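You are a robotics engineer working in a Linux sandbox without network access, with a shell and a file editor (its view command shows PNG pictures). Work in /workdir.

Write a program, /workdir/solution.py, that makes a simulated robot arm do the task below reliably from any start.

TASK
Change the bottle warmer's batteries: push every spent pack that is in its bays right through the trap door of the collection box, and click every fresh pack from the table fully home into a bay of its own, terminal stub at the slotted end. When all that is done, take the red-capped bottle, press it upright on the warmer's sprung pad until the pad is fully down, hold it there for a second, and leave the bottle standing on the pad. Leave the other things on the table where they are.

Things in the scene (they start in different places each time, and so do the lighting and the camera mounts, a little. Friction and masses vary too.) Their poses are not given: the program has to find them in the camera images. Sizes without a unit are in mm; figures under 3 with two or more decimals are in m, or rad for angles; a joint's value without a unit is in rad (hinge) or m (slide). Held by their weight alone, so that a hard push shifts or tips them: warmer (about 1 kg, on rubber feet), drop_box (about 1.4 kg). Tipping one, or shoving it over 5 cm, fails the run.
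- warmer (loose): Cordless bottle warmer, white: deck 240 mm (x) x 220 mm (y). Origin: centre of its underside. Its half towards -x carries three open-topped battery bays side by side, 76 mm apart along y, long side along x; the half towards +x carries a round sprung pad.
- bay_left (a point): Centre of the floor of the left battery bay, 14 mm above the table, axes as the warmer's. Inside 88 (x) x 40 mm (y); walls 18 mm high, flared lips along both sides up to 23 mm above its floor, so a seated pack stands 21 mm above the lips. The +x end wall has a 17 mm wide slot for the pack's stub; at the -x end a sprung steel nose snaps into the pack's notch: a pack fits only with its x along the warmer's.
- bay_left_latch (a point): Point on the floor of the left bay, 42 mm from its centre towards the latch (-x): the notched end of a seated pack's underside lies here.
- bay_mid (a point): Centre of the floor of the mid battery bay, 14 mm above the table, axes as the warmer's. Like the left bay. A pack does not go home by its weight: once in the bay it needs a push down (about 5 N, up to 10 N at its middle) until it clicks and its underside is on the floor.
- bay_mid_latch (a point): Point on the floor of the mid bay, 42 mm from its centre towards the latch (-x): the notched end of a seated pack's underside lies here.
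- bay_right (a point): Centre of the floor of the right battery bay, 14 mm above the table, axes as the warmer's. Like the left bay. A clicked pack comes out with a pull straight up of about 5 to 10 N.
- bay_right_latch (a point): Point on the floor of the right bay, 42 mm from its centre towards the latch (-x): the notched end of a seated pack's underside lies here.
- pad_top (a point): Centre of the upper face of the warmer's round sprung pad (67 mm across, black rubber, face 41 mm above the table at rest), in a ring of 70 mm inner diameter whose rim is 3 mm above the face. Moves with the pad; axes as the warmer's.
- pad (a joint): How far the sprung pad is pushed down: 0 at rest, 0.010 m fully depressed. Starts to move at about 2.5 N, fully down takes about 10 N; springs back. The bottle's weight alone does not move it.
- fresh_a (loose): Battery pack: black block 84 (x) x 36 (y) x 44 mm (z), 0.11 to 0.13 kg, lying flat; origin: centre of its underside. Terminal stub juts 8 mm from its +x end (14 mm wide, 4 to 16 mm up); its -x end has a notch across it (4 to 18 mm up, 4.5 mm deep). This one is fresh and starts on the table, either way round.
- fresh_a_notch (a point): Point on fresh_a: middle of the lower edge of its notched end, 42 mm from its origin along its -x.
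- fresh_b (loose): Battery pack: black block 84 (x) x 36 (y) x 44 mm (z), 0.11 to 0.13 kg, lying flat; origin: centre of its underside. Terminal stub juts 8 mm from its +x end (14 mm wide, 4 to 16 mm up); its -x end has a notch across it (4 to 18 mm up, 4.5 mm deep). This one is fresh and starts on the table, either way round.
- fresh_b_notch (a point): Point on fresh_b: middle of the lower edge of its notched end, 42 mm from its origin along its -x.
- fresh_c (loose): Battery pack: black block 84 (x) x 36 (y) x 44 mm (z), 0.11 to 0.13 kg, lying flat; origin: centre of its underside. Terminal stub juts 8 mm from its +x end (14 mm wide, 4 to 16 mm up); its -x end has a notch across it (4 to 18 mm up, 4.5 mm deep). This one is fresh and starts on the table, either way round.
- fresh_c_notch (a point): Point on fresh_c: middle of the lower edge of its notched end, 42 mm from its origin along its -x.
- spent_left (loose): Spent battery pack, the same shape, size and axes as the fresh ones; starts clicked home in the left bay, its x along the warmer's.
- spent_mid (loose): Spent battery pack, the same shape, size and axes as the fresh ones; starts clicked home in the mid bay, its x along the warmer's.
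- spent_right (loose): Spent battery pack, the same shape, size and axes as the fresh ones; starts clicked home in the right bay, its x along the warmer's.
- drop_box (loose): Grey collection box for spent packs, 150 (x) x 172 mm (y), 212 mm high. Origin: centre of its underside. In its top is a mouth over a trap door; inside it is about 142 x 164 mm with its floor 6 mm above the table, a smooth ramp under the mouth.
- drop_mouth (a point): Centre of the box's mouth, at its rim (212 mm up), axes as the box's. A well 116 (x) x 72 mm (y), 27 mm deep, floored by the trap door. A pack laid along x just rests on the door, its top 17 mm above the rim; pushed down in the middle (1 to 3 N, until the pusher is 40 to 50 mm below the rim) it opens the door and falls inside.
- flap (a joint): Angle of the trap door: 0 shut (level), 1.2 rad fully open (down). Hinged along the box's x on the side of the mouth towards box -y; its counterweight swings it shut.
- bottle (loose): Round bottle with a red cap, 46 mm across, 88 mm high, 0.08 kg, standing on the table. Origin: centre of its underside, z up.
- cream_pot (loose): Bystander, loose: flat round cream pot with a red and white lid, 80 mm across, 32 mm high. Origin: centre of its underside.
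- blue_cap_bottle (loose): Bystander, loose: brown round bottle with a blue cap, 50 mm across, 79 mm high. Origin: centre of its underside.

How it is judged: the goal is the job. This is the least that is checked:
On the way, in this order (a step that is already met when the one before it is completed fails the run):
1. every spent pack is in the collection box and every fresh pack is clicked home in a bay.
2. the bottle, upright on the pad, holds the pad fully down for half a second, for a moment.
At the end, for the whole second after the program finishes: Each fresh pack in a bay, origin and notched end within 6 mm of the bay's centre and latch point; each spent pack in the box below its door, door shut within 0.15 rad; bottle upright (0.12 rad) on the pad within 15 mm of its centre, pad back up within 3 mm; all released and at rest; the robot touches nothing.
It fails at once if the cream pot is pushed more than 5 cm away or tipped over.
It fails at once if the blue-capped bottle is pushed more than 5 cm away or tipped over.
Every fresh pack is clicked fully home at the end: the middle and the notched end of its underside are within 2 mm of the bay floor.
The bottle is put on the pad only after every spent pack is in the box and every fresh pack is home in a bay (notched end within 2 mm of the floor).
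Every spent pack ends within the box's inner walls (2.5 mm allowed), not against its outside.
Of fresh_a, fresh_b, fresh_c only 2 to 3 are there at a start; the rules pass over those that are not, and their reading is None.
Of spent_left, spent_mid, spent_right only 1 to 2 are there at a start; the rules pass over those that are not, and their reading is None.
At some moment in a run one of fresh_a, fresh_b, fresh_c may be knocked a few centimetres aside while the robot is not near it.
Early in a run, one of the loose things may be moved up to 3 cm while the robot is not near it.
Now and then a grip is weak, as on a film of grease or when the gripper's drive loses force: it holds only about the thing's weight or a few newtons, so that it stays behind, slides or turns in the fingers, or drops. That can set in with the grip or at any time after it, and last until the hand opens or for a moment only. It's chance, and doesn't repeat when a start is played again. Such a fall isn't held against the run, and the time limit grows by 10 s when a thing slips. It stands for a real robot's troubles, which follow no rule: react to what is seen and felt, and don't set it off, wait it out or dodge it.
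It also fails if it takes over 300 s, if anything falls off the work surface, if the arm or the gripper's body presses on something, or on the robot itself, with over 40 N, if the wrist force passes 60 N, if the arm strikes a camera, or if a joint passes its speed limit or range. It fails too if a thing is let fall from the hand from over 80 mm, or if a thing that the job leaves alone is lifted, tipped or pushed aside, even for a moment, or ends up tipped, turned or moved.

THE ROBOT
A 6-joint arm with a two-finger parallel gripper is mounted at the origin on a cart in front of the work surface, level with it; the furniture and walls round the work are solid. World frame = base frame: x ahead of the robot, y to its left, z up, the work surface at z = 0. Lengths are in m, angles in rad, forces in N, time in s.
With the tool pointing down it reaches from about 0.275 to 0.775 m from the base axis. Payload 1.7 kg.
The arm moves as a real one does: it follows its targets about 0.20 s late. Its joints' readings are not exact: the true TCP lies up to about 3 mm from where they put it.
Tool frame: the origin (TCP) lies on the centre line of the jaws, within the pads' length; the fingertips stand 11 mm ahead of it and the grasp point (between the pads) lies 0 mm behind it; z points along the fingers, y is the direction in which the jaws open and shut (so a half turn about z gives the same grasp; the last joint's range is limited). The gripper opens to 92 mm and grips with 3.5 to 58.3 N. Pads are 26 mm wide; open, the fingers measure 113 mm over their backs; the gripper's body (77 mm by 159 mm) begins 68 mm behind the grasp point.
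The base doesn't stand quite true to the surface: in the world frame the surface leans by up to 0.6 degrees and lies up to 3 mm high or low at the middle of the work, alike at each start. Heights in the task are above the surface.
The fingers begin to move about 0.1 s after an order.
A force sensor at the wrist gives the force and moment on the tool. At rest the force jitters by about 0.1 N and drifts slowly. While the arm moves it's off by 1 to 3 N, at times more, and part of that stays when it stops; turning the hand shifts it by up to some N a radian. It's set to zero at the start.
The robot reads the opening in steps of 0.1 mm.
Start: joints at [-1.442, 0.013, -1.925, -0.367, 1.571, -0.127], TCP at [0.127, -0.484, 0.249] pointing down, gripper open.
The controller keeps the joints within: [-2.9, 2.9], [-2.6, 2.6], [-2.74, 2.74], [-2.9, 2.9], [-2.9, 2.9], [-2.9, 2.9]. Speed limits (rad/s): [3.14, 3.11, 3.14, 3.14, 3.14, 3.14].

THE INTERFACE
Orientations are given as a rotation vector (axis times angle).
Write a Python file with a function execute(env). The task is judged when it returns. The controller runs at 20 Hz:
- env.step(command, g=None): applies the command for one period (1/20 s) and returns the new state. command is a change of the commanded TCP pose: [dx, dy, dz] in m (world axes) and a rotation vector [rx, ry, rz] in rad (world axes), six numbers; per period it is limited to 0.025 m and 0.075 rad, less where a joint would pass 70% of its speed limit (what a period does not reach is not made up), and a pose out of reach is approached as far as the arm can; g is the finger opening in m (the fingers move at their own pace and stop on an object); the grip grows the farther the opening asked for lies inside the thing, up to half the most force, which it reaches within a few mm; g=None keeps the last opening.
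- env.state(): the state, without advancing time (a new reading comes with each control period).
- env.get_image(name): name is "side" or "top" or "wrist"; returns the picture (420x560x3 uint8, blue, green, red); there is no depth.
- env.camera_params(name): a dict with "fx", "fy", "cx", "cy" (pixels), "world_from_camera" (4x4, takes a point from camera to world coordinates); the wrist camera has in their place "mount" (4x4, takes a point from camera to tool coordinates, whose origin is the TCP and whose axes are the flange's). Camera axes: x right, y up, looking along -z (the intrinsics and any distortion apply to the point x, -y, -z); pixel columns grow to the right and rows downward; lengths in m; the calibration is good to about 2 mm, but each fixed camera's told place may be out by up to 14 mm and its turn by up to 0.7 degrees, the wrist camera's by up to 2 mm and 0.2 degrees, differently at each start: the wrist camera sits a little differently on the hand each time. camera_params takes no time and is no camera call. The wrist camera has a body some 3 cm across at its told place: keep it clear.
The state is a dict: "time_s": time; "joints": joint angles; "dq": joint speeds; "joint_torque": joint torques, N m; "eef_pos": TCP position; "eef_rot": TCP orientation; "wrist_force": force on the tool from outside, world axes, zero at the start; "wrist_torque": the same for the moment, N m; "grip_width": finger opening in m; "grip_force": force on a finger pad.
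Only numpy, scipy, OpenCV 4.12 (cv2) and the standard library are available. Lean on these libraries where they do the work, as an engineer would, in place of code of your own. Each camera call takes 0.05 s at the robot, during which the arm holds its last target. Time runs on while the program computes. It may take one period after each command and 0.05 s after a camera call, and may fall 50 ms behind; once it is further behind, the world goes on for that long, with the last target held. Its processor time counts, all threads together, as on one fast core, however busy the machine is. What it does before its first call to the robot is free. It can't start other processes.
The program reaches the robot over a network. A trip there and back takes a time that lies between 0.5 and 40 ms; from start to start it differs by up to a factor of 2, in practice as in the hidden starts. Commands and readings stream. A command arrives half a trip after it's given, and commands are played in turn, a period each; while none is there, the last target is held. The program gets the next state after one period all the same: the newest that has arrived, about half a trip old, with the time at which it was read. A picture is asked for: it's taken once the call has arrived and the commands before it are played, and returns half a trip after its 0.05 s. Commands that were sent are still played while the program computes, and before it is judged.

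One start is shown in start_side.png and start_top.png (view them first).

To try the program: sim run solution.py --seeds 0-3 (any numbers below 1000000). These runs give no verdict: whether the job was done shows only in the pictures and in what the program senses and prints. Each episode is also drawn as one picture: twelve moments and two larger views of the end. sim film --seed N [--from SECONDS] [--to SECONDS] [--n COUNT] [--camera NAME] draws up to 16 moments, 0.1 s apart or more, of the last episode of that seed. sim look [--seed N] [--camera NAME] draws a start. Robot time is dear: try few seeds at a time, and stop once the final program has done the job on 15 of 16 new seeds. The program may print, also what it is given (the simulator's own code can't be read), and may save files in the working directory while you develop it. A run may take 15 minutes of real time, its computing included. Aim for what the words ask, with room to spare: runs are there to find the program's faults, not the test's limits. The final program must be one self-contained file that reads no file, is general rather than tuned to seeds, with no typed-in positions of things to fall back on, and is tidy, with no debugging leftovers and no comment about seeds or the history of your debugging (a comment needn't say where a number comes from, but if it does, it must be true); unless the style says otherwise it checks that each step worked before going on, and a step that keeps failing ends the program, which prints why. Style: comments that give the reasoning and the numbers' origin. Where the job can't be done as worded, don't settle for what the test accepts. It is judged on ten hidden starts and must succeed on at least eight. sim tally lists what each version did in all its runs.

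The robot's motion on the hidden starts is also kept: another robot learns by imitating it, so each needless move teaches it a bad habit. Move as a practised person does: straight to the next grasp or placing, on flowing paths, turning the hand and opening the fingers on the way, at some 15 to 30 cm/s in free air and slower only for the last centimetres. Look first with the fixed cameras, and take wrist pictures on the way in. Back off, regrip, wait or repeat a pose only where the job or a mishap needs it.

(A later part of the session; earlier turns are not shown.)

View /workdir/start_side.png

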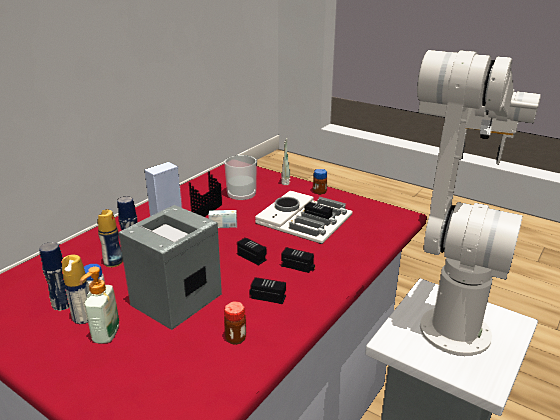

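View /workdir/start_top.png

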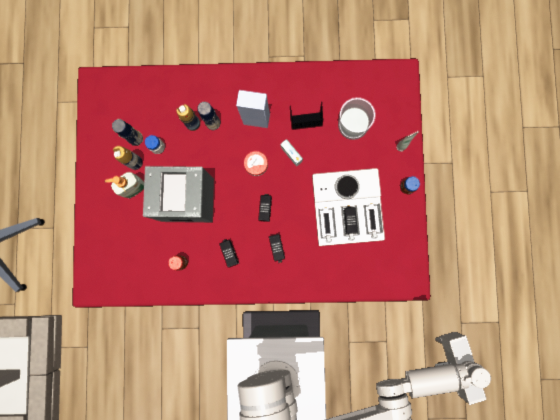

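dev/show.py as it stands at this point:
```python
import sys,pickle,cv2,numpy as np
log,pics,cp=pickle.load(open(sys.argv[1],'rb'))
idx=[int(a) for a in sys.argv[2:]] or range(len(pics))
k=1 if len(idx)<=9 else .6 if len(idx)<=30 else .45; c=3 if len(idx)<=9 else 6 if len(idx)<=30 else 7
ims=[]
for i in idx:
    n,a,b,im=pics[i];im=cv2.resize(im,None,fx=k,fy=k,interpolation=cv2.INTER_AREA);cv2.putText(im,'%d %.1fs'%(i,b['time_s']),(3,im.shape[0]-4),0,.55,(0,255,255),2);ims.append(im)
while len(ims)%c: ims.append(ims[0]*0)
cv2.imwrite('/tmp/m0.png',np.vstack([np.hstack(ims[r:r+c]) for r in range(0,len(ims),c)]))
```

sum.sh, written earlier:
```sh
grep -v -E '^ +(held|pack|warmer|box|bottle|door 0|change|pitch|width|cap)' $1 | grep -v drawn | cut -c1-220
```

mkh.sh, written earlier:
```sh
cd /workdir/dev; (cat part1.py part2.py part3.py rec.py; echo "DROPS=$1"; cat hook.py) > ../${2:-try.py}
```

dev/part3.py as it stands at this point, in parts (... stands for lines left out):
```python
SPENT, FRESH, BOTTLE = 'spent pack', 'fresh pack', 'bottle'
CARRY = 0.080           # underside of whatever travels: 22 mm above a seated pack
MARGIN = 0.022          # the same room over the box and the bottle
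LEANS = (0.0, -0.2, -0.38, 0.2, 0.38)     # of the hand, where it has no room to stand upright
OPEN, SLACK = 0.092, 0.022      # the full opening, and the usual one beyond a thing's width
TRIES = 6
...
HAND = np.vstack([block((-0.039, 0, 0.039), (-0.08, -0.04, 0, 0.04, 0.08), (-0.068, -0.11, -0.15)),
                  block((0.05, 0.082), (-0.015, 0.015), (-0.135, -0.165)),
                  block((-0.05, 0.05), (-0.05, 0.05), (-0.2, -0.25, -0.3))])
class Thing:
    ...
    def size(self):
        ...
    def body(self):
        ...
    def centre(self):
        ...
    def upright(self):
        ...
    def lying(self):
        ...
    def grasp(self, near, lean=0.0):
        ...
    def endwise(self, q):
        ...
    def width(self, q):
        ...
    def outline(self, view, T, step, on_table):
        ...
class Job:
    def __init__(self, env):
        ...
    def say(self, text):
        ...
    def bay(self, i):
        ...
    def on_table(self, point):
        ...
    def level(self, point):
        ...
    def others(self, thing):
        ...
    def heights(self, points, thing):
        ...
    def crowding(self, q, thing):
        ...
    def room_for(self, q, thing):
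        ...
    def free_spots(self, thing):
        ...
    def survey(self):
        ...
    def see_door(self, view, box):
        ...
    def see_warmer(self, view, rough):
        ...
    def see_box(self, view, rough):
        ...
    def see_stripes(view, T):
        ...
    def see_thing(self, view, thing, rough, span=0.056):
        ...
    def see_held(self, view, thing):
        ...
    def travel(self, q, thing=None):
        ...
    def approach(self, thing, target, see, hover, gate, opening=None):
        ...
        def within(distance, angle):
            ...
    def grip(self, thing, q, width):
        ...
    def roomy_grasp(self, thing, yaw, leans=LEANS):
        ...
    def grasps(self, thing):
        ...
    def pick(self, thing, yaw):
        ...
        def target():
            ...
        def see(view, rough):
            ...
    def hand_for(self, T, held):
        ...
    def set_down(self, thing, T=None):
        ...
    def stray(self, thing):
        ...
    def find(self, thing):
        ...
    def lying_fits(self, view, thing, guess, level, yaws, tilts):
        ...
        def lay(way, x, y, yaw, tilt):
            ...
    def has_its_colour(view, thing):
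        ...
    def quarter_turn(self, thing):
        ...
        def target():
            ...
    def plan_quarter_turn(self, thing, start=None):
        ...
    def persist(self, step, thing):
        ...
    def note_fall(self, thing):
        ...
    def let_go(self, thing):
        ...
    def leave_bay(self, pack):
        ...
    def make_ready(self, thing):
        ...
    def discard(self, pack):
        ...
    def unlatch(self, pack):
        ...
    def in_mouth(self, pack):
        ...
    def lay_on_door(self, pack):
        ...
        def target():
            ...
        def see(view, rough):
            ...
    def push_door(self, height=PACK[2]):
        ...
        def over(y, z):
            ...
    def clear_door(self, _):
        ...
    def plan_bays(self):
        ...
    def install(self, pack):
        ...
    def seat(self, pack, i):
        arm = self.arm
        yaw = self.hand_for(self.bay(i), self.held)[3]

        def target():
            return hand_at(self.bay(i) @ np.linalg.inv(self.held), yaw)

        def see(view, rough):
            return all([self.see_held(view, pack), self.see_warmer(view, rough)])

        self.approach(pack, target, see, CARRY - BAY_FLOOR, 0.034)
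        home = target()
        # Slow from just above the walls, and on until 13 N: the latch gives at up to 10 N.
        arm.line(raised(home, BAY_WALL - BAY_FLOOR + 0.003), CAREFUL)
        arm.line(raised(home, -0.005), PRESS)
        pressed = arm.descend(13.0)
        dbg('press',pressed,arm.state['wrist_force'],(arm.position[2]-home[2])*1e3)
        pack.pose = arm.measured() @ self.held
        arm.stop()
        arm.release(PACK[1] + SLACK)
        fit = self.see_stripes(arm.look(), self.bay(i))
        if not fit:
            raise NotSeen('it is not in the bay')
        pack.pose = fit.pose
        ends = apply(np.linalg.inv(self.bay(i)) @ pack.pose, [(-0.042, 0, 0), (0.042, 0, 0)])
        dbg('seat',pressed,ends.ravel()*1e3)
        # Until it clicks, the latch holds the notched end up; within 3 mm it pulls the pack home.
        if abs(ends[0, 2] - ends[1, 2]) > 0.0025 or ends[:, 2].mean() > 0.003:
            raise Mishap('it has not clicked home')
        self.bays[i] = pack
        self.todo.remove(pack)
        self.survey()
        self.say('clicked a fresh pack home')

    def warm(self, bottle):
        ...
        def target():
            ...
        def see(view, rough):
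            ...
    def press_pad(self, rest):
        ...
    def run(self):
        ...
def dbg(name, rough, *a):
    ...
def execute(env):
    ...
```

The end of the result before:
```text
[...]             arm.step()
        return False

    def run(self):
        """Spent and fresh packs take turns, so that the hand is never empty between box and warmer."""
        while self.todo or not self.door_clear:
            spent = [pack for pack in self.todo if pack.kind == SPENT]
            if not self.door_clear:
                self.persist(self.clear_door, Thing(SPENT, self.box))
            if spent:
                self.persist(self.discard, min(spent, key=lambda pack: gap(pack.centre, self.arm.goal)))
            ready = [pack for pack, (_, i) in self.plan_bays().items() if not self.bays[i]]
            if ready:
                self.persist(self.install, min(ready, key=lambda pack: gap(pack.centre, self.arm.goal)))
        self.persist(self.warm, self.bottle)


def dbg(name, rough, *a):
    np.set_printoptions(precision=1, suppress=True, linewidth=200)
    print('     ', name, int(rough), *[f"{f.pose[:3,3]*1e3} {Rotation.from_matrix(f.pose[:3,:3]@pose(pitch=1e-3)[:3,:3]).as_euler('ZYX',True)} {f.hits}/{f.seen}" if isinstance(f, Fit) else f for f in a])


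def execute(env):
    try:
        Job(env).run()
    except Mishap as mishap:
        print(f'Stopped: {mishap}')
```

```bash
cd /workdir/dev && sed -n '600,618p' part3.py; cat hook.py topple.py ed.py; cd ..; sim tally; python3 dev/show.py data/r_21643931.pkl | tail -40
```

```text
        self.grip(thing, target(), width)
        self.set_down(thing, T)

    def plan_quarter_turn(self, thing, start=None):
        """The leaning grasp in the thing's frame, its width and where to set it down; None if cramped."""
        start = thing.pose if start is None else start
        centre, axes = apply(start, (0, 0, thing.size[2] / 2)), start[:3, :3]
        up = np.array([0.0, 0.0, 1.0])
        # The face that is to come up: its top or, if it lies upside down, either side on the way there.
        for side in [axes[:, 2]] if axes[2, 2] > -0.8 else [axes[:, 1], -axes[:, 1]]:
            heading = np.arctan2(side[1], side[0])
            side = np.array([np.cos(heading), np.sin(heading), 0])
            if thing.kind == BOTTLE:        # on its axis, just above its middle
                width, high, point = BOTTLE_WIDTH, BOTTLE_HEIGHT, centre + 0.008 * side + 0.003 * up
            else:                           # 12 mm in from the upper edge, which keeps the tips 4 mm off the stub
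                width, high, low = (np.abs(axis @ axes) @ PACK for axis in (np.cross(up, side), side, up))
                point = centre + side * (high / 2 - 0.0085) + up * (low / 2 - 0.0085)
            for q in (np.r_[point, wrap(heading), np.pi / 4], np.r_[point, wrap(heading + np.pi), -np.pi / 4]):
                if not (wrist_can(q) and self.room_for(q, thing) and self.room_for(backed(q, 0.05), thing)):


# fault injection: DROPS = [(index of the carry, metres travelled from the pickup)]
class _Hook:
    def __init__(s): s.n=-1; s.hold=False; s.left=0; s.todo=list(DROPS)
    def __call__(s,r,g):
        if not r.log: return g
        st=r.log[-1][2]
        if s.left:
            s.left-=1; return s.w
        h=st['grip_force']>10 and st['grip_width']>.03
        if h and not s.hold: s.n+=1; s.p=st['eef_pos']
        s.hold=h
        for d in s.todo:
            if h and d[0]==s.n and np.hypot(*(st['eef_pos']-s.p)[:2])>d[1]:
                s.todo.remove(d); s.left=4; s.w=st['grip_width']+.003; print('   INJECT',d,st['time_s'],st['eef_pos']); return s.w
        return g
HOOK=_Hook()


_run=Job.run
def _topple(self):
    arm=self.arm
    if 'pack' in TOPPLE:
        pack=min((p for p in self.todo if p.kind==FRESH),key=lambda p:gap(p.centre,(.45,0)))
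        yaw=wrap(yaw_of(pack.pose),np.pi)-np.pi/2*SIGN
        self.approach(pack,lambda:pack.grasp(yaw),lambda v,r:self.see_thing(v,pack,r),.08,.034,.092)
        self.grip(pack,pack.grasp(yaw),.084)
        q=arm.goal; arm.line(raised(q,.05),.1); arm.line(q+(0,0,.03,0,-1.1),.1); arm.run(); arm.wait(.4)
        arm.release(.092); arm.wait(.3); arm.line(raised(q,.14),.1); arm.run(); pack.lost=True
        self.say('toppled pack'); self.persist(self.make_ready,pack); self.say('righted')
    if 'bottle' in TOPPLE:
        b=self.bottle; self.pick(b,BYAW); q=arm.goal
        arm.line(raised(q,.03),.1); arm.line(q+(-.02,-.05,-.01,0,-.7),.1); arm.run(); arm.wait(.4)
        arm.release(.092); arm.wait(.3); arm.line(raised(q,.12),.1); arm.run(); b.lost=True
        self.say('toppled bottle'); self.persist(self.make_ready,b); self.say('righted'); self.persist(self.warm,b)
    if 'go' in TOPPLE: _run(self)
Job.run=_topple
class Ed:
    def __init__(s,f): s.f='/workdir/dev/'+f; s.s=open(s.f).read()
    def __call__(s,a,b):
        assert s.s.count(a)==1,(s.s.count(a),a)
        s.s=s.s.replace(a,b); open(s.f,'w').write(s.s)
    def between(s,a,b,new):
        i=s.s.index(a); j=s.s.index(b,i); s.s=s.s[:i]+new+s.s[j:]; open(s.f,'w').write(s.s)
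versions 1-5: 21 runs
version 6, try.py: 4 runs, on seeds 1-4; peak wrist force 23 N, highest fall 70 mm, largest shift of a thing to be left alone 0 mm
version 7, try.py: 4 runs, on seeds 2,4-6; peak wrist force 26 N, highest fall 72 mm, largest shift of a thing to be left alone 0 mm
version 8, try.py: 2 runs, on seeds 1,5; peak wrist force 18 N, highest fall 186 mm, largest shift of a thing to be left alone 0 mm
version 9, tryB.py: 1 runs, on seeds 5; peak wrist force 13 N, highest fall 46 mm, largest shift of a thing to be left alone 0 mm
version 10, tryA.py: 1 runs, on seeds 1; peak wrist force 22 N, highest fall 186 mm, largest shift of a thing to be left alone 0 mm
version 11, tryC.py: 1 runs, on seeds 5; peak wrist force 21 N, highest fall 50 mm, largest shift of a thing to be left alone 0 mm
version 12, tryB.py: 1 runs, on seeds 15; peak wrist force 23 N, highest fall 6 mm, largest shift of a thing to be left alone 0 mm
version 13, tryA.py: 1 runs, on seeds 12; peak wrist force 31 N, highest fall 52 mm, largest shift of a thing to be left alone 0 mm
version 14, tryD.py: 1 runs, on seeds 0; peak wrist force 21 N, highest fall 31 mm, largest shift of a thing to be left alone 0 mm
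version 15, tryA.py: 1 runs, on seeds 5; peak wrist force 23 N, highest fall 52 mm, largest shift of a thing to be left alone 0 mm
version 16, tryB.py: 1 runs, on seeds 13; peak wrist force 32 N, highest fall 112 mm, largest shift of a thing to be left alone 0 mm
version 17, tryC.py: 1 runs, on seeds 15; peak wrist force 33 N, highest fall 46 mm, largest shift of a thing to be left alone 0 mm
The program as it stands hasn't run.
```

View /tmp/m0.png

```bash
cd /workdir; cat dev/show.py; ls -t | head -20; ls -t /tmp/*.log /tmp/*.txt 2>/dev/null | head
```

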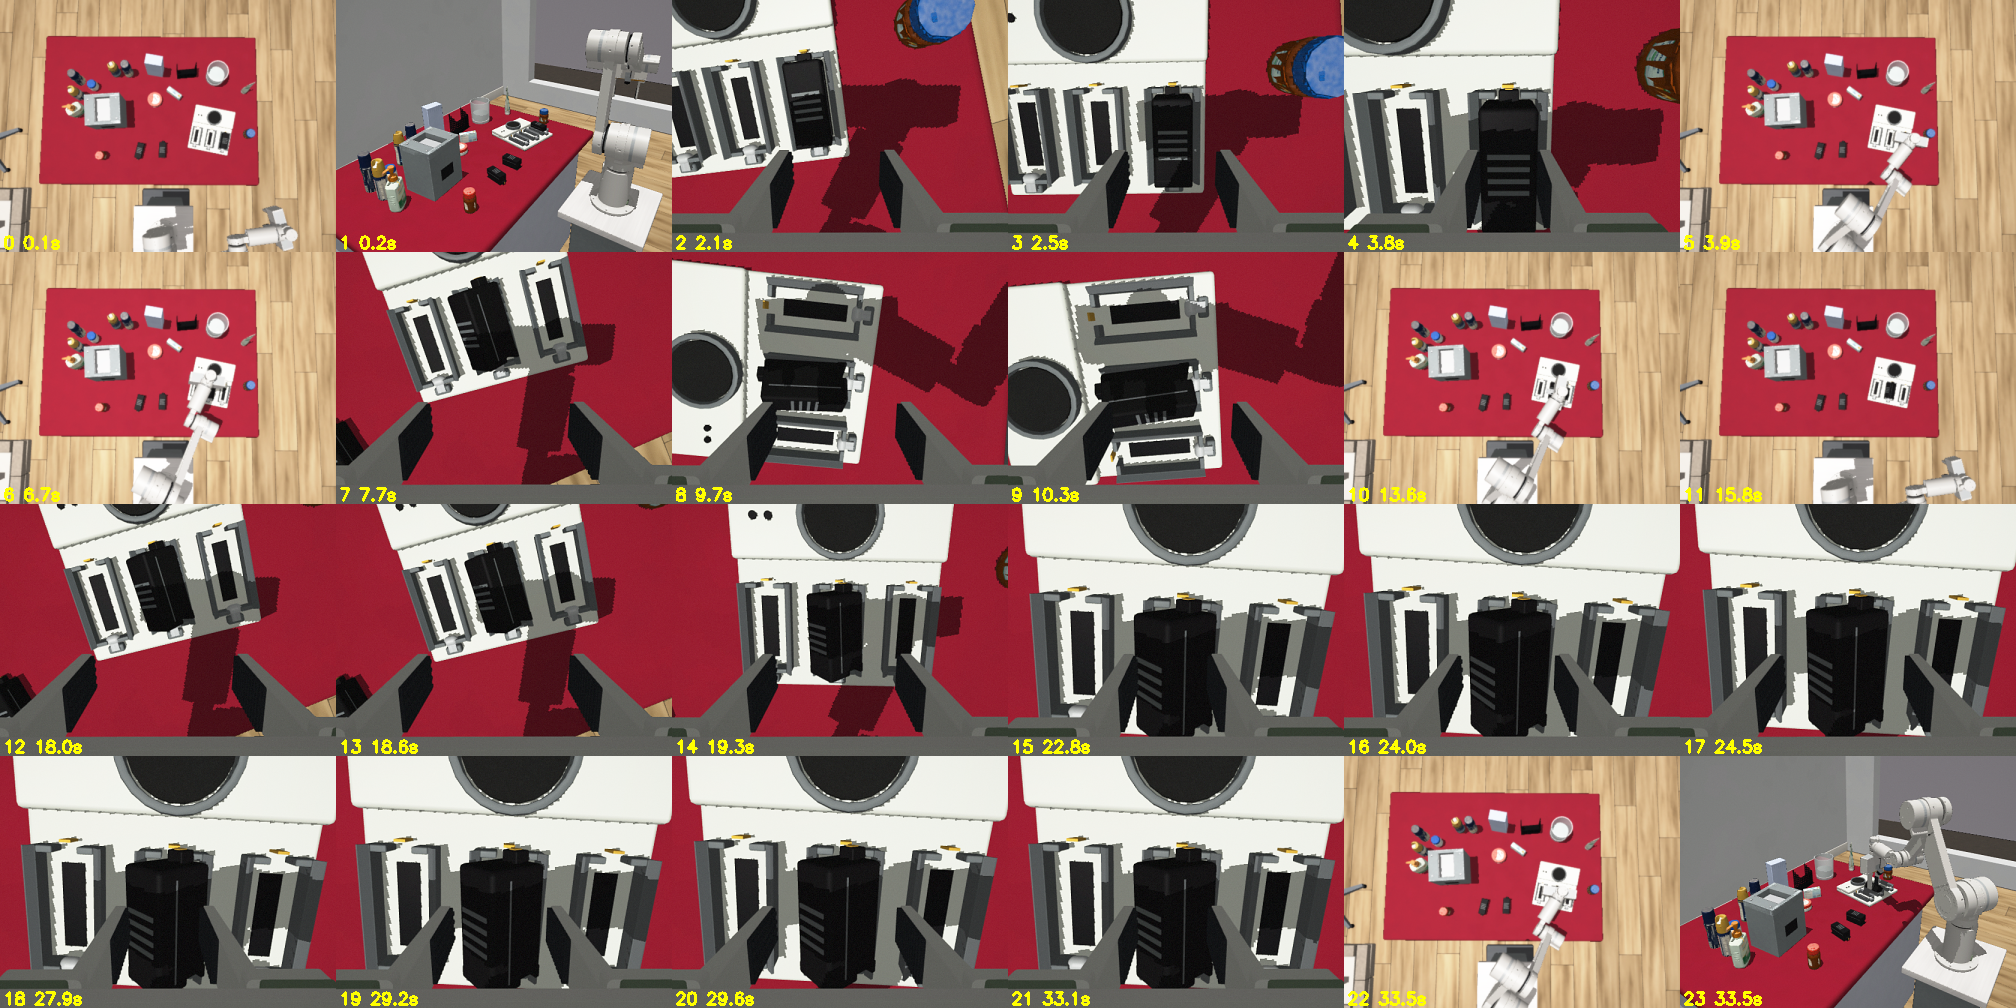

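```text
import sys,pickle,cv2,numpy as np
log,pics,cp=pickle.load(open(sys.argv[1],'rb'))
idx=[int(a) for a in sys.argv[2:]] or range(len(pics))
k=1 if len(idx)<=9 else .6 if len(idx)<=30 else .45; c=3 if len(idx)<=9 else 6 if len(idx)<=30 else 7
ims=[]
for i in idx:
    n,a,b,im=pics[i];im=cv2.resize(im,None,fx=k,fy=k,interpolation=cv2.INTER_AREA);cv2.putText(im,'%d %.1fs'%(i,b['time_s']),(3,im.shape[0]-4),0,.55,(0,255,255),2);ims.append(im)
while len(ims)%c: ims.append(ims[0]*0)
cv2.imwrite('/tmp/m0.png',np.vstack([np.hstack(ims[r:r+c]) for r in range(0,len(ims),c)]))
log5.txt
pics
data
log4.txt
log3.txt
log6.txt
tryD.py
tryC.py
tryB.py
tryA.py
dev
try.py
log2.txt
log1.txt
probe1.py
probe0.py
start_side.png
start_top.png
```

```bash
cd /workdir/dev && python3 - <<'E'
from ed import Ed
r=Ed('part3.py')
r('''            F, _ = thing.lying()
            options = (np.r_[spot + arm.goal[:3] - F[:3, 3], arm.goal[3:]] for spot in self.free_spots(thing))
            q = next((q for q in options if wrist_can(q) and self.room_for(q, thing)), None)
''','''            above = (0, 0, ASKEW_HANG - 0.02) if thing.askew else arm.goal[:3] - thing.lying()[0][:3, 3]
            options = (np.r_[spot + above, arm.goal[3:]] for spot in self.free_spots(thing)[:40])
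            q = min(filter(wrist_can, options), key=lambda q: self.crowding(q, thing), default=None)
''')
r('''        if arm.gripped:
            hang = max(''','''        if arm.gripped and thing.askew:
            hang = ASKEW_HANG
        elif arm.gripped:
            hang = max(''')
r('''TRIES = 6
''','''ASKEW_HANG = 0.055      # the most that a thing hangs below the TCP when it is held anyhow by its middle
TRIES = 6
''')
r('''        flat = tilts == [0.0]
''','''        flat = tilts == [0.0]
        if not on_table and thing.kind != BOTTLE:       # among the bays, any part of it would pass for its end
            del ways[2]
''')
r("ways[:3 if flat else 1]","ways[:(3 if on_table else 2) if flat else 1]")
r("# The first three ways cover the shapes; the others differ from them only in the stub.","# The last two ways of a pack differ from the first two only in the stub.")
E
sh mkh.sh "[(0,0.012),(3,0.44)]" tryA.py; sh mkh.sh "[(0,0.56)]" tryB.py;sh mkh.sh "[(1,0.17)]" tryC.py; cd ..; python3 - <<'E'
import pickle,numpy as np,glob
E
sim run tryA.py --seeds 0 > log1.txt 2>&1; sh dev/sum.sh log1.txt
```

```text
seed 0: ran (62.94 s, 0.88 s of it while the program computed)
  peaks (forces smoothed over 0.04 s; joint_speed as a share of its limit): {'wrist_N': 21.81, 'joint_speed': 0.36}
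  printed:
      0.2 s  1 spent and 2 fresh packs
       INJECT (0, 0.012) 5.175 [ 0.5 -0.3  0.1]
      5.3 s  spent pack: the grip has gone weak
      5.6 s  spent pack: it slipped out of the fingers
          stray 0 [(array([ 0.5, -0.3]), np.float64(2.8049395307156777), 0.06439505517482758, 0.027431709691882133)]
          find 0 [ 509.1 -254.7   66.6] [-11.3   1.5 174.5] 113/172 [ 514.4 -271.4   78.7] [170.6   6.5  80.5] 89/136 [ 513.6 -230.2   81.6] [170.4  10.4 -87.4] 103/166
          find tilted 0 [ 511.  -229.7   80.3] [170.1   8.5 -88.9] 133/166 [ 503.7 -270.    80.8] [170.    9.6  80.6] 125/166 [ 503.6 -269.9   81. ] [-10.2  -9.8 -80.5] 128/172
          askew 1 [ 510.8 -230.    80.3] [170.4   8.5 -88.9] 89/112
          askew 0 [ 515.2 -228.8   80.3] [169.7   8.5 -88.9] 75/104
          stray 0 []
          stray 0 [(array([ 0.4, -0.2]), np.float64(2.952550160981336), 0.08407001942396164, 0.04334264248609543)]
          find 0 [ 374.1 -205.8   20.1] [-10.6   0.  -90. ] 112/133 [ 374.  -205.7   20.1] [169.6   0.   90. ] 100/133 [ 381.9 -162.8   20.1] [169.4   0.  -90. ] 99/137
          spent pack 1 [ 374.3 -205.8   20.1] [-10.5   0.  -90. ] 86/91
          spent pack 0 [ 374.2 -205.8   20.1] [-10.4   0.  -90. ] 115/119
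          door depth 0 38.79649515444514
     30.5 s  pushed a spent pack through the door
          press 1 [-3.6  0.7 19.3] 0.27421525217741216
          seat 1 [-40.1  -0.8   0.6  43.9  -0.1   0.6]
     39.8 s  clicked a fresh pack home
          press 1 [-6.   2.  17.9] -0.7399662629180501
          seat 1 [-40.2  -0.6  -0.5  43.8  -0.7  -0.5]
     48.9 s  clicked a fresh pack home
          pad 0 16.570778448554485 -8.045862890179029
     61.4 s  the bottle stands on the pad
    /workdir/data/r_21915000.pkl
1 run
```

```bash
cd /workdir; python3 - <<'E'
import pickle,numpy as np
log,pics,cp=pickle.load(open('data/r_21915000.pkl','rb'))
for c,g,s in log[::10]:
    if s['time_s']<32: print(round(s['time_s'],1),s['eef_pos'].round(3),round(s['grip_force']))
E
```

```text
0.3 [ 0.126 -0.483  0.249] 0
0.8 [ 0.163 -0.469  0.239] 0
1.3 [ 0.283 -0.418  0.204] 0
1.8 [ 0.407 -0.364  0.166] 0
2.4 [ 0.502 -0.325  0.122] 0
2.9 [ 0.499 -0.324  0.09 ] 0
3.4 [ 0.497 -0.325  0.058] 0
4.1 [ 0.498 -0.325  0.057] 29
4.6 [ 0.498 -0.327  0.059] 29
5.1 [ 0.499 -0.322  0.095] 29
5.6 [ 0.525 -0.225  0.147] 0
6.1 [ 0.531 -0.2    0.157] 0
6.6 [ 0.531 -0.199  0.158] 0
7.2 [ 0.506 -0.21   0.164] 0
8.3 [ 0.452 -0.24   0.18 ] 0
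8.8 [ 0.481 -0.249  0.165] 0
9.4 [ 0.508 -0.253  0.131] 0
9.9 [ 0.512 -0.251  0.113] 0
10.4 [ 0.511 -0.251  0.099] 0
10.9 [ 0.511 -0.251  0.087] 0
11.4 [ 0.511 -0.251  0.074] 0
11.9 [ 0.511 -0.251  0.062] 0
12.4 [ 0.512 -0.25   0.059] 29
13.0 [ 0.509 -0.249  0.066] 29
13.5 [ 0.478 -0.236  0.118] 29
14.0 [ 0.382 -0.201  0.097] 29
14.5 [ 0.376 -0.2    0.069] 29
15.0 [ 0.375 -0.2    0.059] 29
15.5 [ 0.375 -0.2    0.047] 29
16.0 [ 0.374 -0.2    0.037] 0
16.5 [ 0.374 -0.2    0.052] 0
17.1 [ 0.375 -0.201  0.1  ] 0
17.6 [ 0.326 -0.257  0.129] 0
18.1 [ 0.241 -0.354  0.181] 0
18.6 [ 0.156 -0.451  0.235] 0
19.1 [ 0.129 -0.479  0.247] 0
19.6 [ 0.192 -0.384  0.227] 0
20.1 [ 0.268 -0.27   0.202] 0
20.6 [ 0.332 -0.173  0.183] 0
21.4 [ 0.343 -0.166  0.177] 0
21.9 [ 0.376 -0.183  0.098] 0
22.4 [ 0.379 -0.185  0.065] 0
22.9 [ 0.378 -0.184  0.036] 0
23.5 [ 0.378 -0.184  0.035] 29
24.0 [ 0.379 -0.18   0.084] 29
24.5 [ 0.428 -0.095  0.145] 29
25.0 [0.492 0.016 0.204] 29
25.5 [0.555 0.129 0.258] 29
26.0 [0.623 0.247 0.272] 29
26.7 [0.644 0.287 0.26 ] 29
27.2 [0.644 0.288 0.231] 29
27.7 [0.644 0.29  0.221] 3
28.2 [0.643 0.292 0.229] 0
28.7 [0.643 0.295 0.237] 0
29.2 [0.643 0.301 0.225] 1
29.7 [0.642 0.311 0.196] 1
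30.2 [0.642 0.311 0.182] 1
30.7 [0.642 0.311 0.2  ] 0
31.2 [0.594 0.268 0.249] 0
31.7 [0.504 0.185 0.222] 0
```

```bash
cd /workdir/dev; sh mkh.sh "[(0,0.555)]" tryA.py; sh mkh.sh "[(0,0.612),(2,0.10)]" tryB.py; cd ..; (sim run tryA.py --seeds 0 > log1.txt 2>&1 & sim run tryB.py --seeds 0 > log2.txt 2>&1; wait); sh dev/sum.sh log1.txt;  sh dev/sum.sh log2.txt; sim tally | tail -4
```

```text
seed 0: ran (66.49 s, 2.17 s of it while the program computed)
  peaks (forces smoothed over 0.04 s; joint_speed as a share of its limit): {'wrist_N': 21.68, 'joint_speed': 0.4}
  printed:
      0.3 s  1 spent and 2 fresh packs
       INJECT (0, 0.555) 7.375 [0.6 0.2 0.3]
      7.9 s  spent pack: it slipped out of the fingers
          stray 0 [(array([0.6, 0.3]), np.float64(1.7800455874638437), 0.11027725785970688, 0.10695653408765793)]
          find 0 [633.6 286.5 258.1] [   3.1   -4.  -172.2] 54/124 [639.2 265.8 235. ] [ 15.2  -8.5 -91.5] 75/177 [650.2 289.9 232.3] [ 24.   -7.4 176.7] 45/120
          find tilted 0 [632.2 257.8 254.1] [  4.3 -46.1 -92.9] 100/153 [631.9 257.2 253.9] [-176.1   50.3   90.4] 99/160 [616.2 287.5 269.7] [179.   50.3 172.4] 90/155
          askew 1 [635.2 250.8 254.1] [  7.4 -46.1 -92.9] 38/103
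          askew 0 [636.7 254.7 254.1] [  9.1 -46.1 -92.9] 20/100
     15.8 s  spent pack: the fingers closed on nothing
          stray 0 [(array([0.7, 0.3]), np.float64(0.17758412550509356), 0.15914490818977356, 0.08206196129322052)]
          find 0 [644.  286.8 257.6] [ 21.1  -5.1 178.3] 76/172 [647.5 260.6 236. ] [ 24.5   9.8 -91.6] 56/171 [643.3 281.1 255.7] [-155.8    2.  -178.6] 48/170
          find tilted 0 [632.2 300.  253.6] [  2.3 -45.8  92. ] 99/160 [632.6 300.1 253.1] [-177.7   44.8  -91.6] 96/160 [644.  286.8 257.6] [ 21.1  -5.1 178.3] 76/172
          askew 1 [632.4 295.7 253.6] [  2.1 -45.8  92. ] 24/108
          askew 0 [630.2 294.9 253.6] [ 11.5 -45.8  92. ] 33/104
     23.8 s  spent pack: the fingers closed on nothing
          stray 0 [(array([0.7, 0.3]), np.float64(0.2205251845928834), 0.16340047121047974, 0.07899927347898483)]
          find 0 [645.9 287.2 256.2] [ 21.    1.6 174.9] 52/170 [643.8 281.7 257.8] [-154.3    5.4 -178.7] 52/170 [655.4 263.9 234.6] [-149.9    2.1   97.5] 46/171
          find tilted 0 [645.9 287.2 256.2] [ 21.    1.6 174.9] 52/170 [643.8 281.7 257.8] [-154.3    5.4 -178.7] 52/170 [655.4 263.9 234.6] [-149.9    2.1   97.5] 46/171
     26.1 s  spent pack: the wrist camera cannot make out the fallen spent pack
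          stray 0 [(array([0.6, 0.3]), np.float64(1.7686094078213117), 0.04787406697869301, 0.032715532928705215)]
          find 0
          find tilted 0
     27.9 s  spent pack: the wrist camera cannot make out the fallen spent pack
          stray 0 [(array([0.7, 0.3]), np.float64(0.019539071963314947), 0.07995519042015076, 0.06177041679620743)]
          find 0 [658.7 283.  205.4] [-176.8    7.2   82. ] 122/167 [652.1 326.4 215.9] [ 6.1 17.2 95.8] 105/170 [658.6 282.2 231. ] [  5.1  -4.9 -86.9] 99/177
          find tilted 0 [658.7 283.  205.4] [-176.8    7.2   82. ] 122/167 [655.7 282.7 211.9] [  5.1  17.2 -83. ] 121/167 [655.7 282.7 211.8] [-174.7  -16.9   83.1] 122/171
          door depth 0 38.47953359593509
     33.8 s  pushed a spent pack through the door
          press 1 [-2.7  0.  16.5] 0.41603053864781164
          seat 1 [-40.5  -1.1   0.3  43.5  -0.5   0.3]
     43.1 s  clicked a fresh pack home
          press 1 [-6.4  1.6 17.8] -0.8563113552274015
          seat 1 [-40.4  -0.6  -0.7  43.6  -0.5  -0.7]
     52.3 s  clicked a fresh pack home
          pad 0 16.597961597130723 -7.97119069810609
     64.9 s  the bottle stands on the pad
    /workdir/data/r_22022759.pkl
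1 run
seed 0: ran (77.38 s, 0.98 s of it while the program computed)
  peaks (forces smoothed over 0.04 s; joint_speed as a share of its limit): {'wrist_N': 30.57, 'joint_speed': 0.51}
  printed:
      0.2 s  1 spent and 2 fresh packs
       INJECT (0, 0.612) 7.6083 [0.6 0.3 0.3]
      8.1 s  spent pack: it slipped out of the fingers
          stray 0 [(array([0.6, 0.3]), np.float64(0.07294168528083014), 0.10816101729869843, 0.057499147951602936)]
          find 0
          find tilted 0
     10.2 s  spent pack: the wrist camera cannot make out the fallen spent pack
          stray 0 []
          stray 0 []
     14.7 s  a spent pack fell through the door
          press 1 [-15.2   6.   24.8] -0.2584053848320583
          seat 1 [-40.8  -0.5  -0.3  43.2  -0.4  -0.3]
     23.4 s  clicked a fresh pack home
       INJECT (2, 0.1) 28.2667 [0.5 0.  0.1]
     28.4 s  fresh pack: the grip has gone weak
     28.7 s  fresh pack: it slipped out of the fingers
          stray 0 []
          stray 0 [(array([ 0.4, -0. ]), np.float64(1.691903377629168), 0.08310448378324509, 0.04037147015333176)]
          find 0 [445.3 -18.7  18.6] [ 97.8   0.  -90. ] 117/139 [431.6 -55.3  42.6] [-82.3 -89.9  -0. ] 55/79 [445.4 -19.3  18.6] [-82.1   0.   90. ] 84/139
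          fresh pack 1 [445.8 -18.2  18.6] [ 97.   0. -90.] 105/112
          fresh pack 0 [445.3 -17.8  18.6] [ 97.4   0.  -90. ] 95/111
          fresh pack 0 [428.4 -46.9  18.6] [  5.3  -0.2 -90. ] 109/113
          fresh pack 0 [429.  -47.1  18.6] [  5.7  -0.2 -90. ] 104/110
          press 1 [-6.2  2.6 20.3] 0.5210787214369045
          seat 1 [-40.1  -0.9   0.6  43.9  -1.    0.6]
     63.1 s  clicked a fresh pack home
          pad 0 16.74220149445167 -7.962508449708819
     75.9 s  the bottle stands on the pad
    /workdir/data/r_22034915.pkl
1 run
version 18, tryA.py: 1 runs, on seeds 0; peak wrist force 22 N, highest fall 73 mm, largest shift of a thing to be left alone 0 mm
version 19, tryA.py: 1 runs, on seeds 0; peak wrist force 22 N, highest fall 57 mm, largest shift of a thing to be left alone 0 mm
version 20, tryB.py: 1 runs, on seeds 0; peak wrist force 31 N, highest fall 61 mm, largest shift of a thing to be left alone 0 mm
The program as it stands hasn't run.
```

```bash
cd /workdir; python3 dev/show.py data/r_22022759.pkl $(seq 6 23); cp /tmp/m0.png /tmp/m1.png; python3 dev/show.py data/r_22034915.pkl $(seq 6 23); ls pics | tail -5
```

View /tmp/m1.png

View /tmp/m0.png

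```text
look_5.png
part_0_0.png
part_1_0.png
part_2_0.png
part_3_12.png
```

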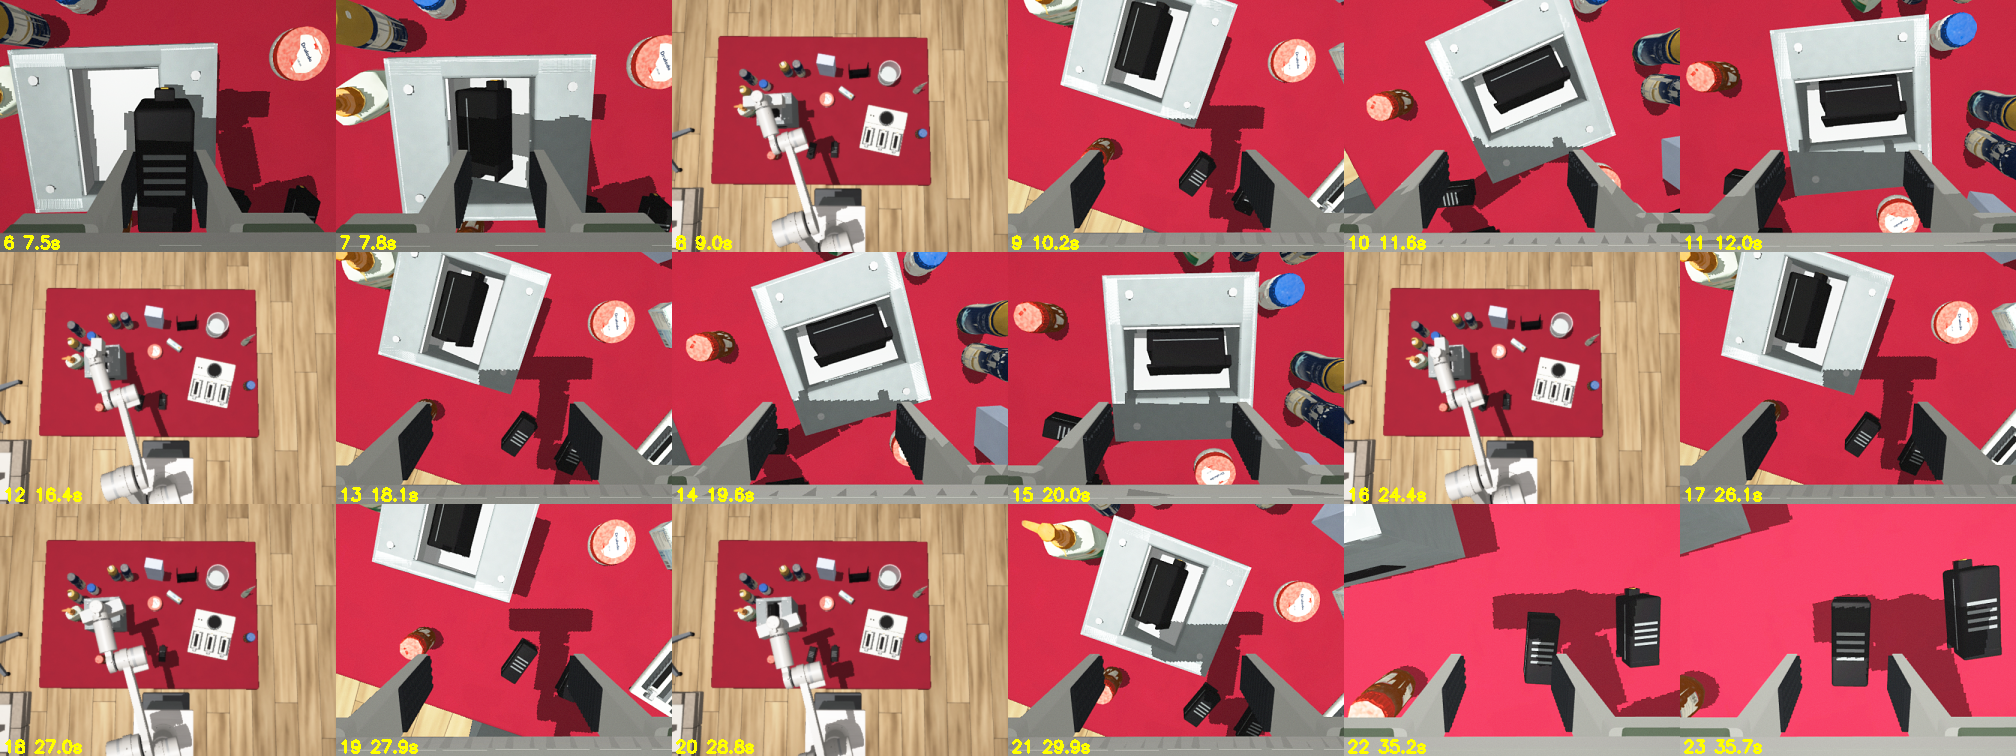

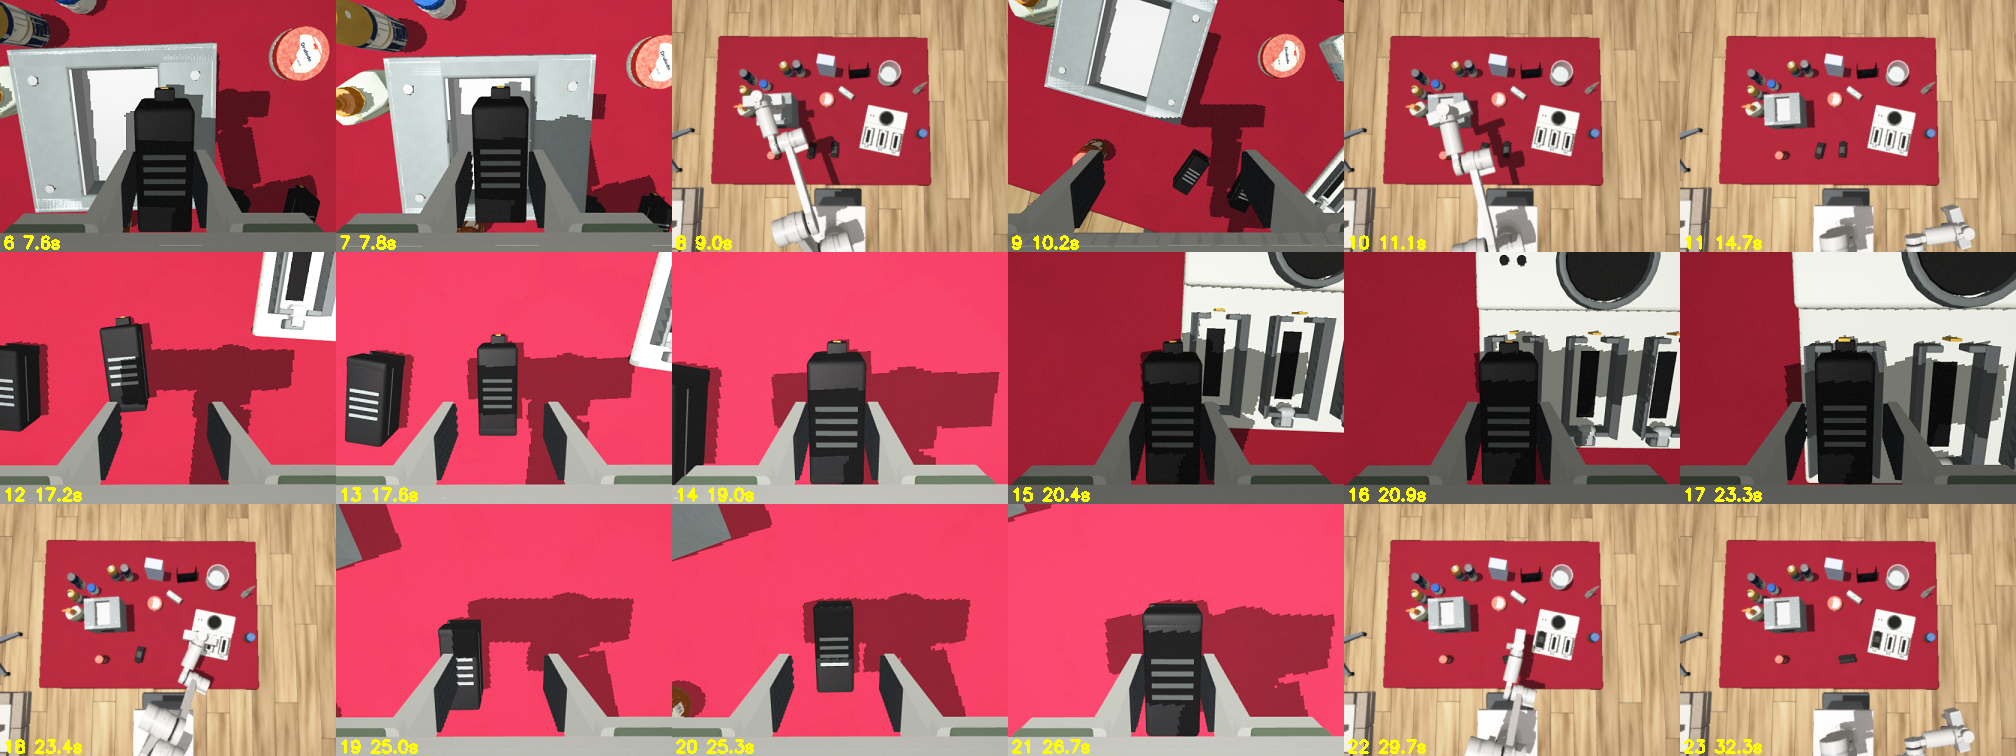

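```bash
cd /workdir/dev && python3 - <<'E'
from ed import Ed
r=Ed('part3.py')
r('''        stray = self.stray(thing)
        if stray is None:       # the arm hides it''','''        if outside(self.box, BOX, thing.centre) < 0.02 and thing.centre[2] > DOOR_Z:
            # It fell over the box, which the arm hides from above, and most likely into the mouth.
            if self.look_for(thing, apply(self.box, (0, 0, BOX[2])), yaw_of(self.box) + np.linspace(-0.5, 0.5, 7)):
                return
            stray = None
        else:
            stray = self.stray(thing)
        if stray is None:       # the arm hides it''')
r('''        guess, yaws = stray
        thing.pose = pose(*guess - thing.centre) @ thing.pose
''','''        if not self.look_for(thing, *stray):
            raise NotSeen(f'the wrist camera cannot make out the fallen {thing.kind}')

    def look_for(self, thing, guess, yaws):
        """Take the wrist camera over the guess and work out how the thing lies; False if it is not there."""
        arm = self.arm
        thing.pose = pose(*guess - thing.centre) @ thing.pose
''')
r('''            raise NotSeen(f'the wrist camera cannot make out the fallen {thing.kind}')
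        thing.pose, thing.lost = best.pose, False
''','''            return False
        thing.pose, thing.lost = best.pose, False
''')
r('''thing.lying()[0][2, 3] < 0.01)
''','''thing.lying()[0][2, 3] < 0.01)
        return True
''')
E
sh mkh.sh "[(0,0.555)]" tryA.py; sh mkh.sh "[(0,0.50)]" tryB.py; cd ..; (sim run tryA.py --seeds 0 > log1.txt 2>&1 & sim run tryB.py --seeds 0 > log2.txt 2>&1; wait); sh dev/sum.sh log1.txt;  sh dev/sum.sh log2.txt; sim tally | tail -3
```

```text
seed 0: ran (48.85 s, 0.8 s of it while the program computed)
  peaks (forces smoothed over 0.04 s; joint_speed as a share of its limit): {'wrist_N': 20.98, 'joint_speed': 0.36}
  printed:
      0.2 s  1 spent and 2 fresh packs
       INJECT (0, 0.555) 7.3167 [0.6 0.2 0.3]
      7.9 s  spent pack: it slipped out of the fingers
          find 0 [651.4 324.9 208. ] [ 4.1 10.9 86.8] 123/171 [653.8 284.3 230. ] [-175.8   -3.6   87.2] 94/138 [657.4 326.1 228.6] [ 4.1 -1.8 84.5] 98/170
          find tilted 0 [651.4 324.9 208. ] [ 4.1 10.9 86.8] 123/171 [650.1 326.2 222.3] [  6.5 -37.5  90.1] 114/161 [655.4 283.  221.9] [-174.    36.6   89.3] 109/160
          door depth 0 38.3287746225153
     13.3 s  pushed a spent pack through the door
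          press 1 [-3.7  0.7 19.6] 0.3215283946992678
          seat 1 [-40.   -0.9   0.4  44.   -0.5   0.4]
     22.7 s  clicked a fresh pack home
          press 1 [-6.2  1.1 17.7] -0.8633834452265593
          seat 1 [-40.2  -0.6  -0.5  43.8  -0.6  -0.5]
     31.8 s  clicked a fresh pack home
     36.1 s  bottle: the grip has gone weak
          pad 0 16.511539196837155 -8.03889788991842
     47.2 s  the bottle stands on the pad
    /workdir/data/r_22138462.pkl
1 run
seed 0: ran (75.86 s, 1.03 s of it while the program computed)
  peaks (forces smoothed over 0.04 s; joint_speed as a share of its limit): {'wrist_N': 21.57, 'joint_speed': 0.37}
  printed:
      0.2 s  1 spent and 2 fresh packs
       INJECT (0, 0.5) 7.15 [0.6 0.2 0.3]
      7.6 s  spent pack: it slipped out of the fingers
          find 0
          find tilted 0 [618.  269.7 241.4] [35.2 21.1 89.7] 43/166 [641.9 234.  239.8] [ 36.8  18.6 -83.3] 36/160 [619.  271.7 243.4] [-145.   -18.2  -95.6] 41/170
          stray 0 [(array([0.7, 0.3]), np.float64(0.015023602232193437), 0.10238657891750336, 0.05529624596238136)]
          find 0 [641.2 232.4 210.2] [ 1.7  0.  -0.7] 246/246 [643.9 230.5 213.4] [-178.5    3.3    3.4] 256/280 [629.8 233.6 192.6] [ 1.1 12.5  1.6] 163/240
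          askew 1 [641.2 232.4 210.2] [ 1.7  0.  -0.7] 85/85
          askew 0 [640.5 232.4 210.2] [ 1.7  0.  -0.7] 119/119
          stray 0 []
          stray 0 [(array([0.6, 0.1]), np.float64(0.005761159689965521), 0.08806464076042175, 0.03244144842028618)]
          find 0 [600.4  74.9  -0.6] [1.6 0.1 0. ] 243/246 [600.4  74.9  -0.6] [-178.3    0.1    0. ] 224/244 [601.3  74.9  43.4] [  1.7  -0.1 180. ] 112/127
          door depth 0 36.46625857903127
     43.4 s  pushed a spent pack through the door
          press 1 [-3.7  0.7 19.5] 0.33121450272736996
          seat 1 [-40.2  -0.8   0.6  43.8  -0.1   0.6]
     52.7 s  clicked a fresh pack home
          press 1 [-6.3  1.1 16.9] -0.4181201259210385
          seat 1 [-40.5  -0.7  -0.4  43.5  -0.5  -0.4]
     61.8 s  clicked a fresh pack home
          pad 0 16.441173018797418 -7.772472616184397
     74.4 s  the bottle stands on the pad
    /workdir/data/r_22164343.pkl
1 run
version 21, tryA.py: 1 runs, on seeds 0; peak wrist force 21 N, highest fall 67 mm, largest shift of a thing to be left alone 0 mm
version 22, tryB.py: 1 runs, on seeds 0; peak wrist force 22 N, highest fall 62 mm, largest shift of a thing to be left alone 0 mm
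The program as it stands hasn't run.
```

```bash
cd /workdir/dev && cat > build.py <<'E'
import re
s=''.join(open(f'/workdir/dev/part{i}.py').read() for i in (1,2,3))
s=re.sub(r"def dbg\(.*?\n\n\n","",s,flags=re.S)
s=re.sub(r"^ *(else: )?dbg\(.*\n","",s,flags=re.M)
s=s.replace("pressed = arm.descend(13.0)","arm.descend(13.0)")
open('/workdir/solution.py','w').write(s)
E
python3 build.py; cd ..; grep -n dbg solution.py; awk 'length>120{print FILENAME":"FNR": "length": "$0}' solution.py; python3 -m pyflakes solution.py 2>&1 | head; python3 - <<'E'
import re,collections
s=open('/workdir/solution.py').read()
c=collections.Counter(re.findall(r'[A-Za-z_]\w*',s))
import ast
t=ast.parse(s)
for n in ast.walk(t):
    if isinstance(n,(ast.FunctionDef,ast.ClassDef)) and c[n.name]<2: print('unused',n.name)
    if isinstance(n,ast.Name) and isinstance(n.ctx,ast.Store) and c[n.id]<2: print('unused',n.id)
    if isinstance(n,ast.Attribute) and isinstance(n.ctx,ast.Store) and c[n.attr]<2: print('unused',n.attr)
E
cat dev/t1.py
```

```text
solution.py:771: 138:         bare = (self.heights(points, thing) == 0) & (outside(self.box, BOX, points) > 0.06) & (self.first_view.sample(inland, points) > 0)
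solution.py:828: 121:             T, _ = view.search([(box_model(view, U), U) for U in (turned(T, a) for a in (-0.08, 0, 0.08))], 0.052, 0.004)
solution.py:1015: 122:         return sorted((q for crowding, q in options if crowding == least), key=lambda q: abs(q[3] - here) + 3 * abs(q[4]))
solution.py:1032: 155:         self.approach(thing, target, see, 0.09 if thing.askew else 0.08, 0.06 if thing.askew else 0.034, 0.08 if thing.askew else min(width + SLACK, OPEN))
solution.py:1072: 122:         colour = (warm > 0) & (grey < 0.85) if thing.kind == BOTTLE else (cv2.medianBlur(bright, 3) < 105) & (grey > 0.72)
solution.py:1139: 131:             fits += [fit for level in levels for fit in self.lying_fits(view, thing, guess, level, yaws, [-0.7, -0.35, 0.35, 0.7])]
solution.py:1212: 129:         self.approach(thing, target, lambda view, rough: self.see_thing(view, thing, False), 0.11, 0.05, min(width + 0.03, OPEN))
solution.py:1195:9: local variable 'arm' is assigned to but never used
solution.py:1304:9: local variable 'arm' is assigned to but never used
unused execute
unused BAY_LIP
unused ROLL
from part1 import *
import pickle,time
np.set_printoptions(precision=3,suppress=True,linewidth=200)
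ims=[]
def draw(im,v,m,T,c,k=2):
    for p in v.project(apply(T,m[:,:3])): im[int(round(p[1]*k+k/2-.5)),int(round(p[0]*k+k/2-.5))]=c
for i in range(18):
    d=pickle.load(open(f'../data/f{i}.pkl','rb'));t=time.process_time()
    v=View(d['top'],d['top_p'],d['top_p']['world_from_camera'])
    w,b=find_warmer_and_box(v);t1=time.process_time()
    ps=list(find_packs(v,w.pose,b.pose));t2=time.process_time();bo=find_bottle(v)
    f=lambda T:np.r_[T[:2,3],yaw_of(T)]
    q=apply(w.pose,[BAY_X,.076,0]);q6=np.arctan2(q[1],q[0])-np.arcsin(.0637/np.hypot(*q[:2]))-yaw_of(w.pose)+np.pi
    print(i,'%.2f %.3f'%(t1-t,t2-t1),f(w.pose),w.hits,w.seen,f(b.pose),b.hits,b.seen,[round(float(bay_is_filled(v,w.pose,k)),2) for k in range(3)],bo.pose[:2,3],bo.hits,'q6 %.2f'%q6,'gap %.3f'%outside(b.pose,BOX,bo.pose[:3,3]),*[f(p) for p in ps])
    im=cv2.resize(d['top'],None,fx=2,fy=2,interpolation=cv2.INTER_CUBIC)
    draw(im,v,DECK,w.pose,(255,0,0));draw(im,v,box_model(v,b.pose),b.pose,(0,255,0));draw(im,v,CAP,bo.pose,(0,255,0))
    for p in ps: cv2.circle(im,tuple((v.project(apply(p,[.07,0,.02]))*2).astype(int)),3,(0,255,255),-1)
    ims.append(im[280:600,260:830])
cv2.imwrite('/tmp/m0.png',np.vstack([np.hstack(ims[3*r:3*r+3]) for r in range(6)]))
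```

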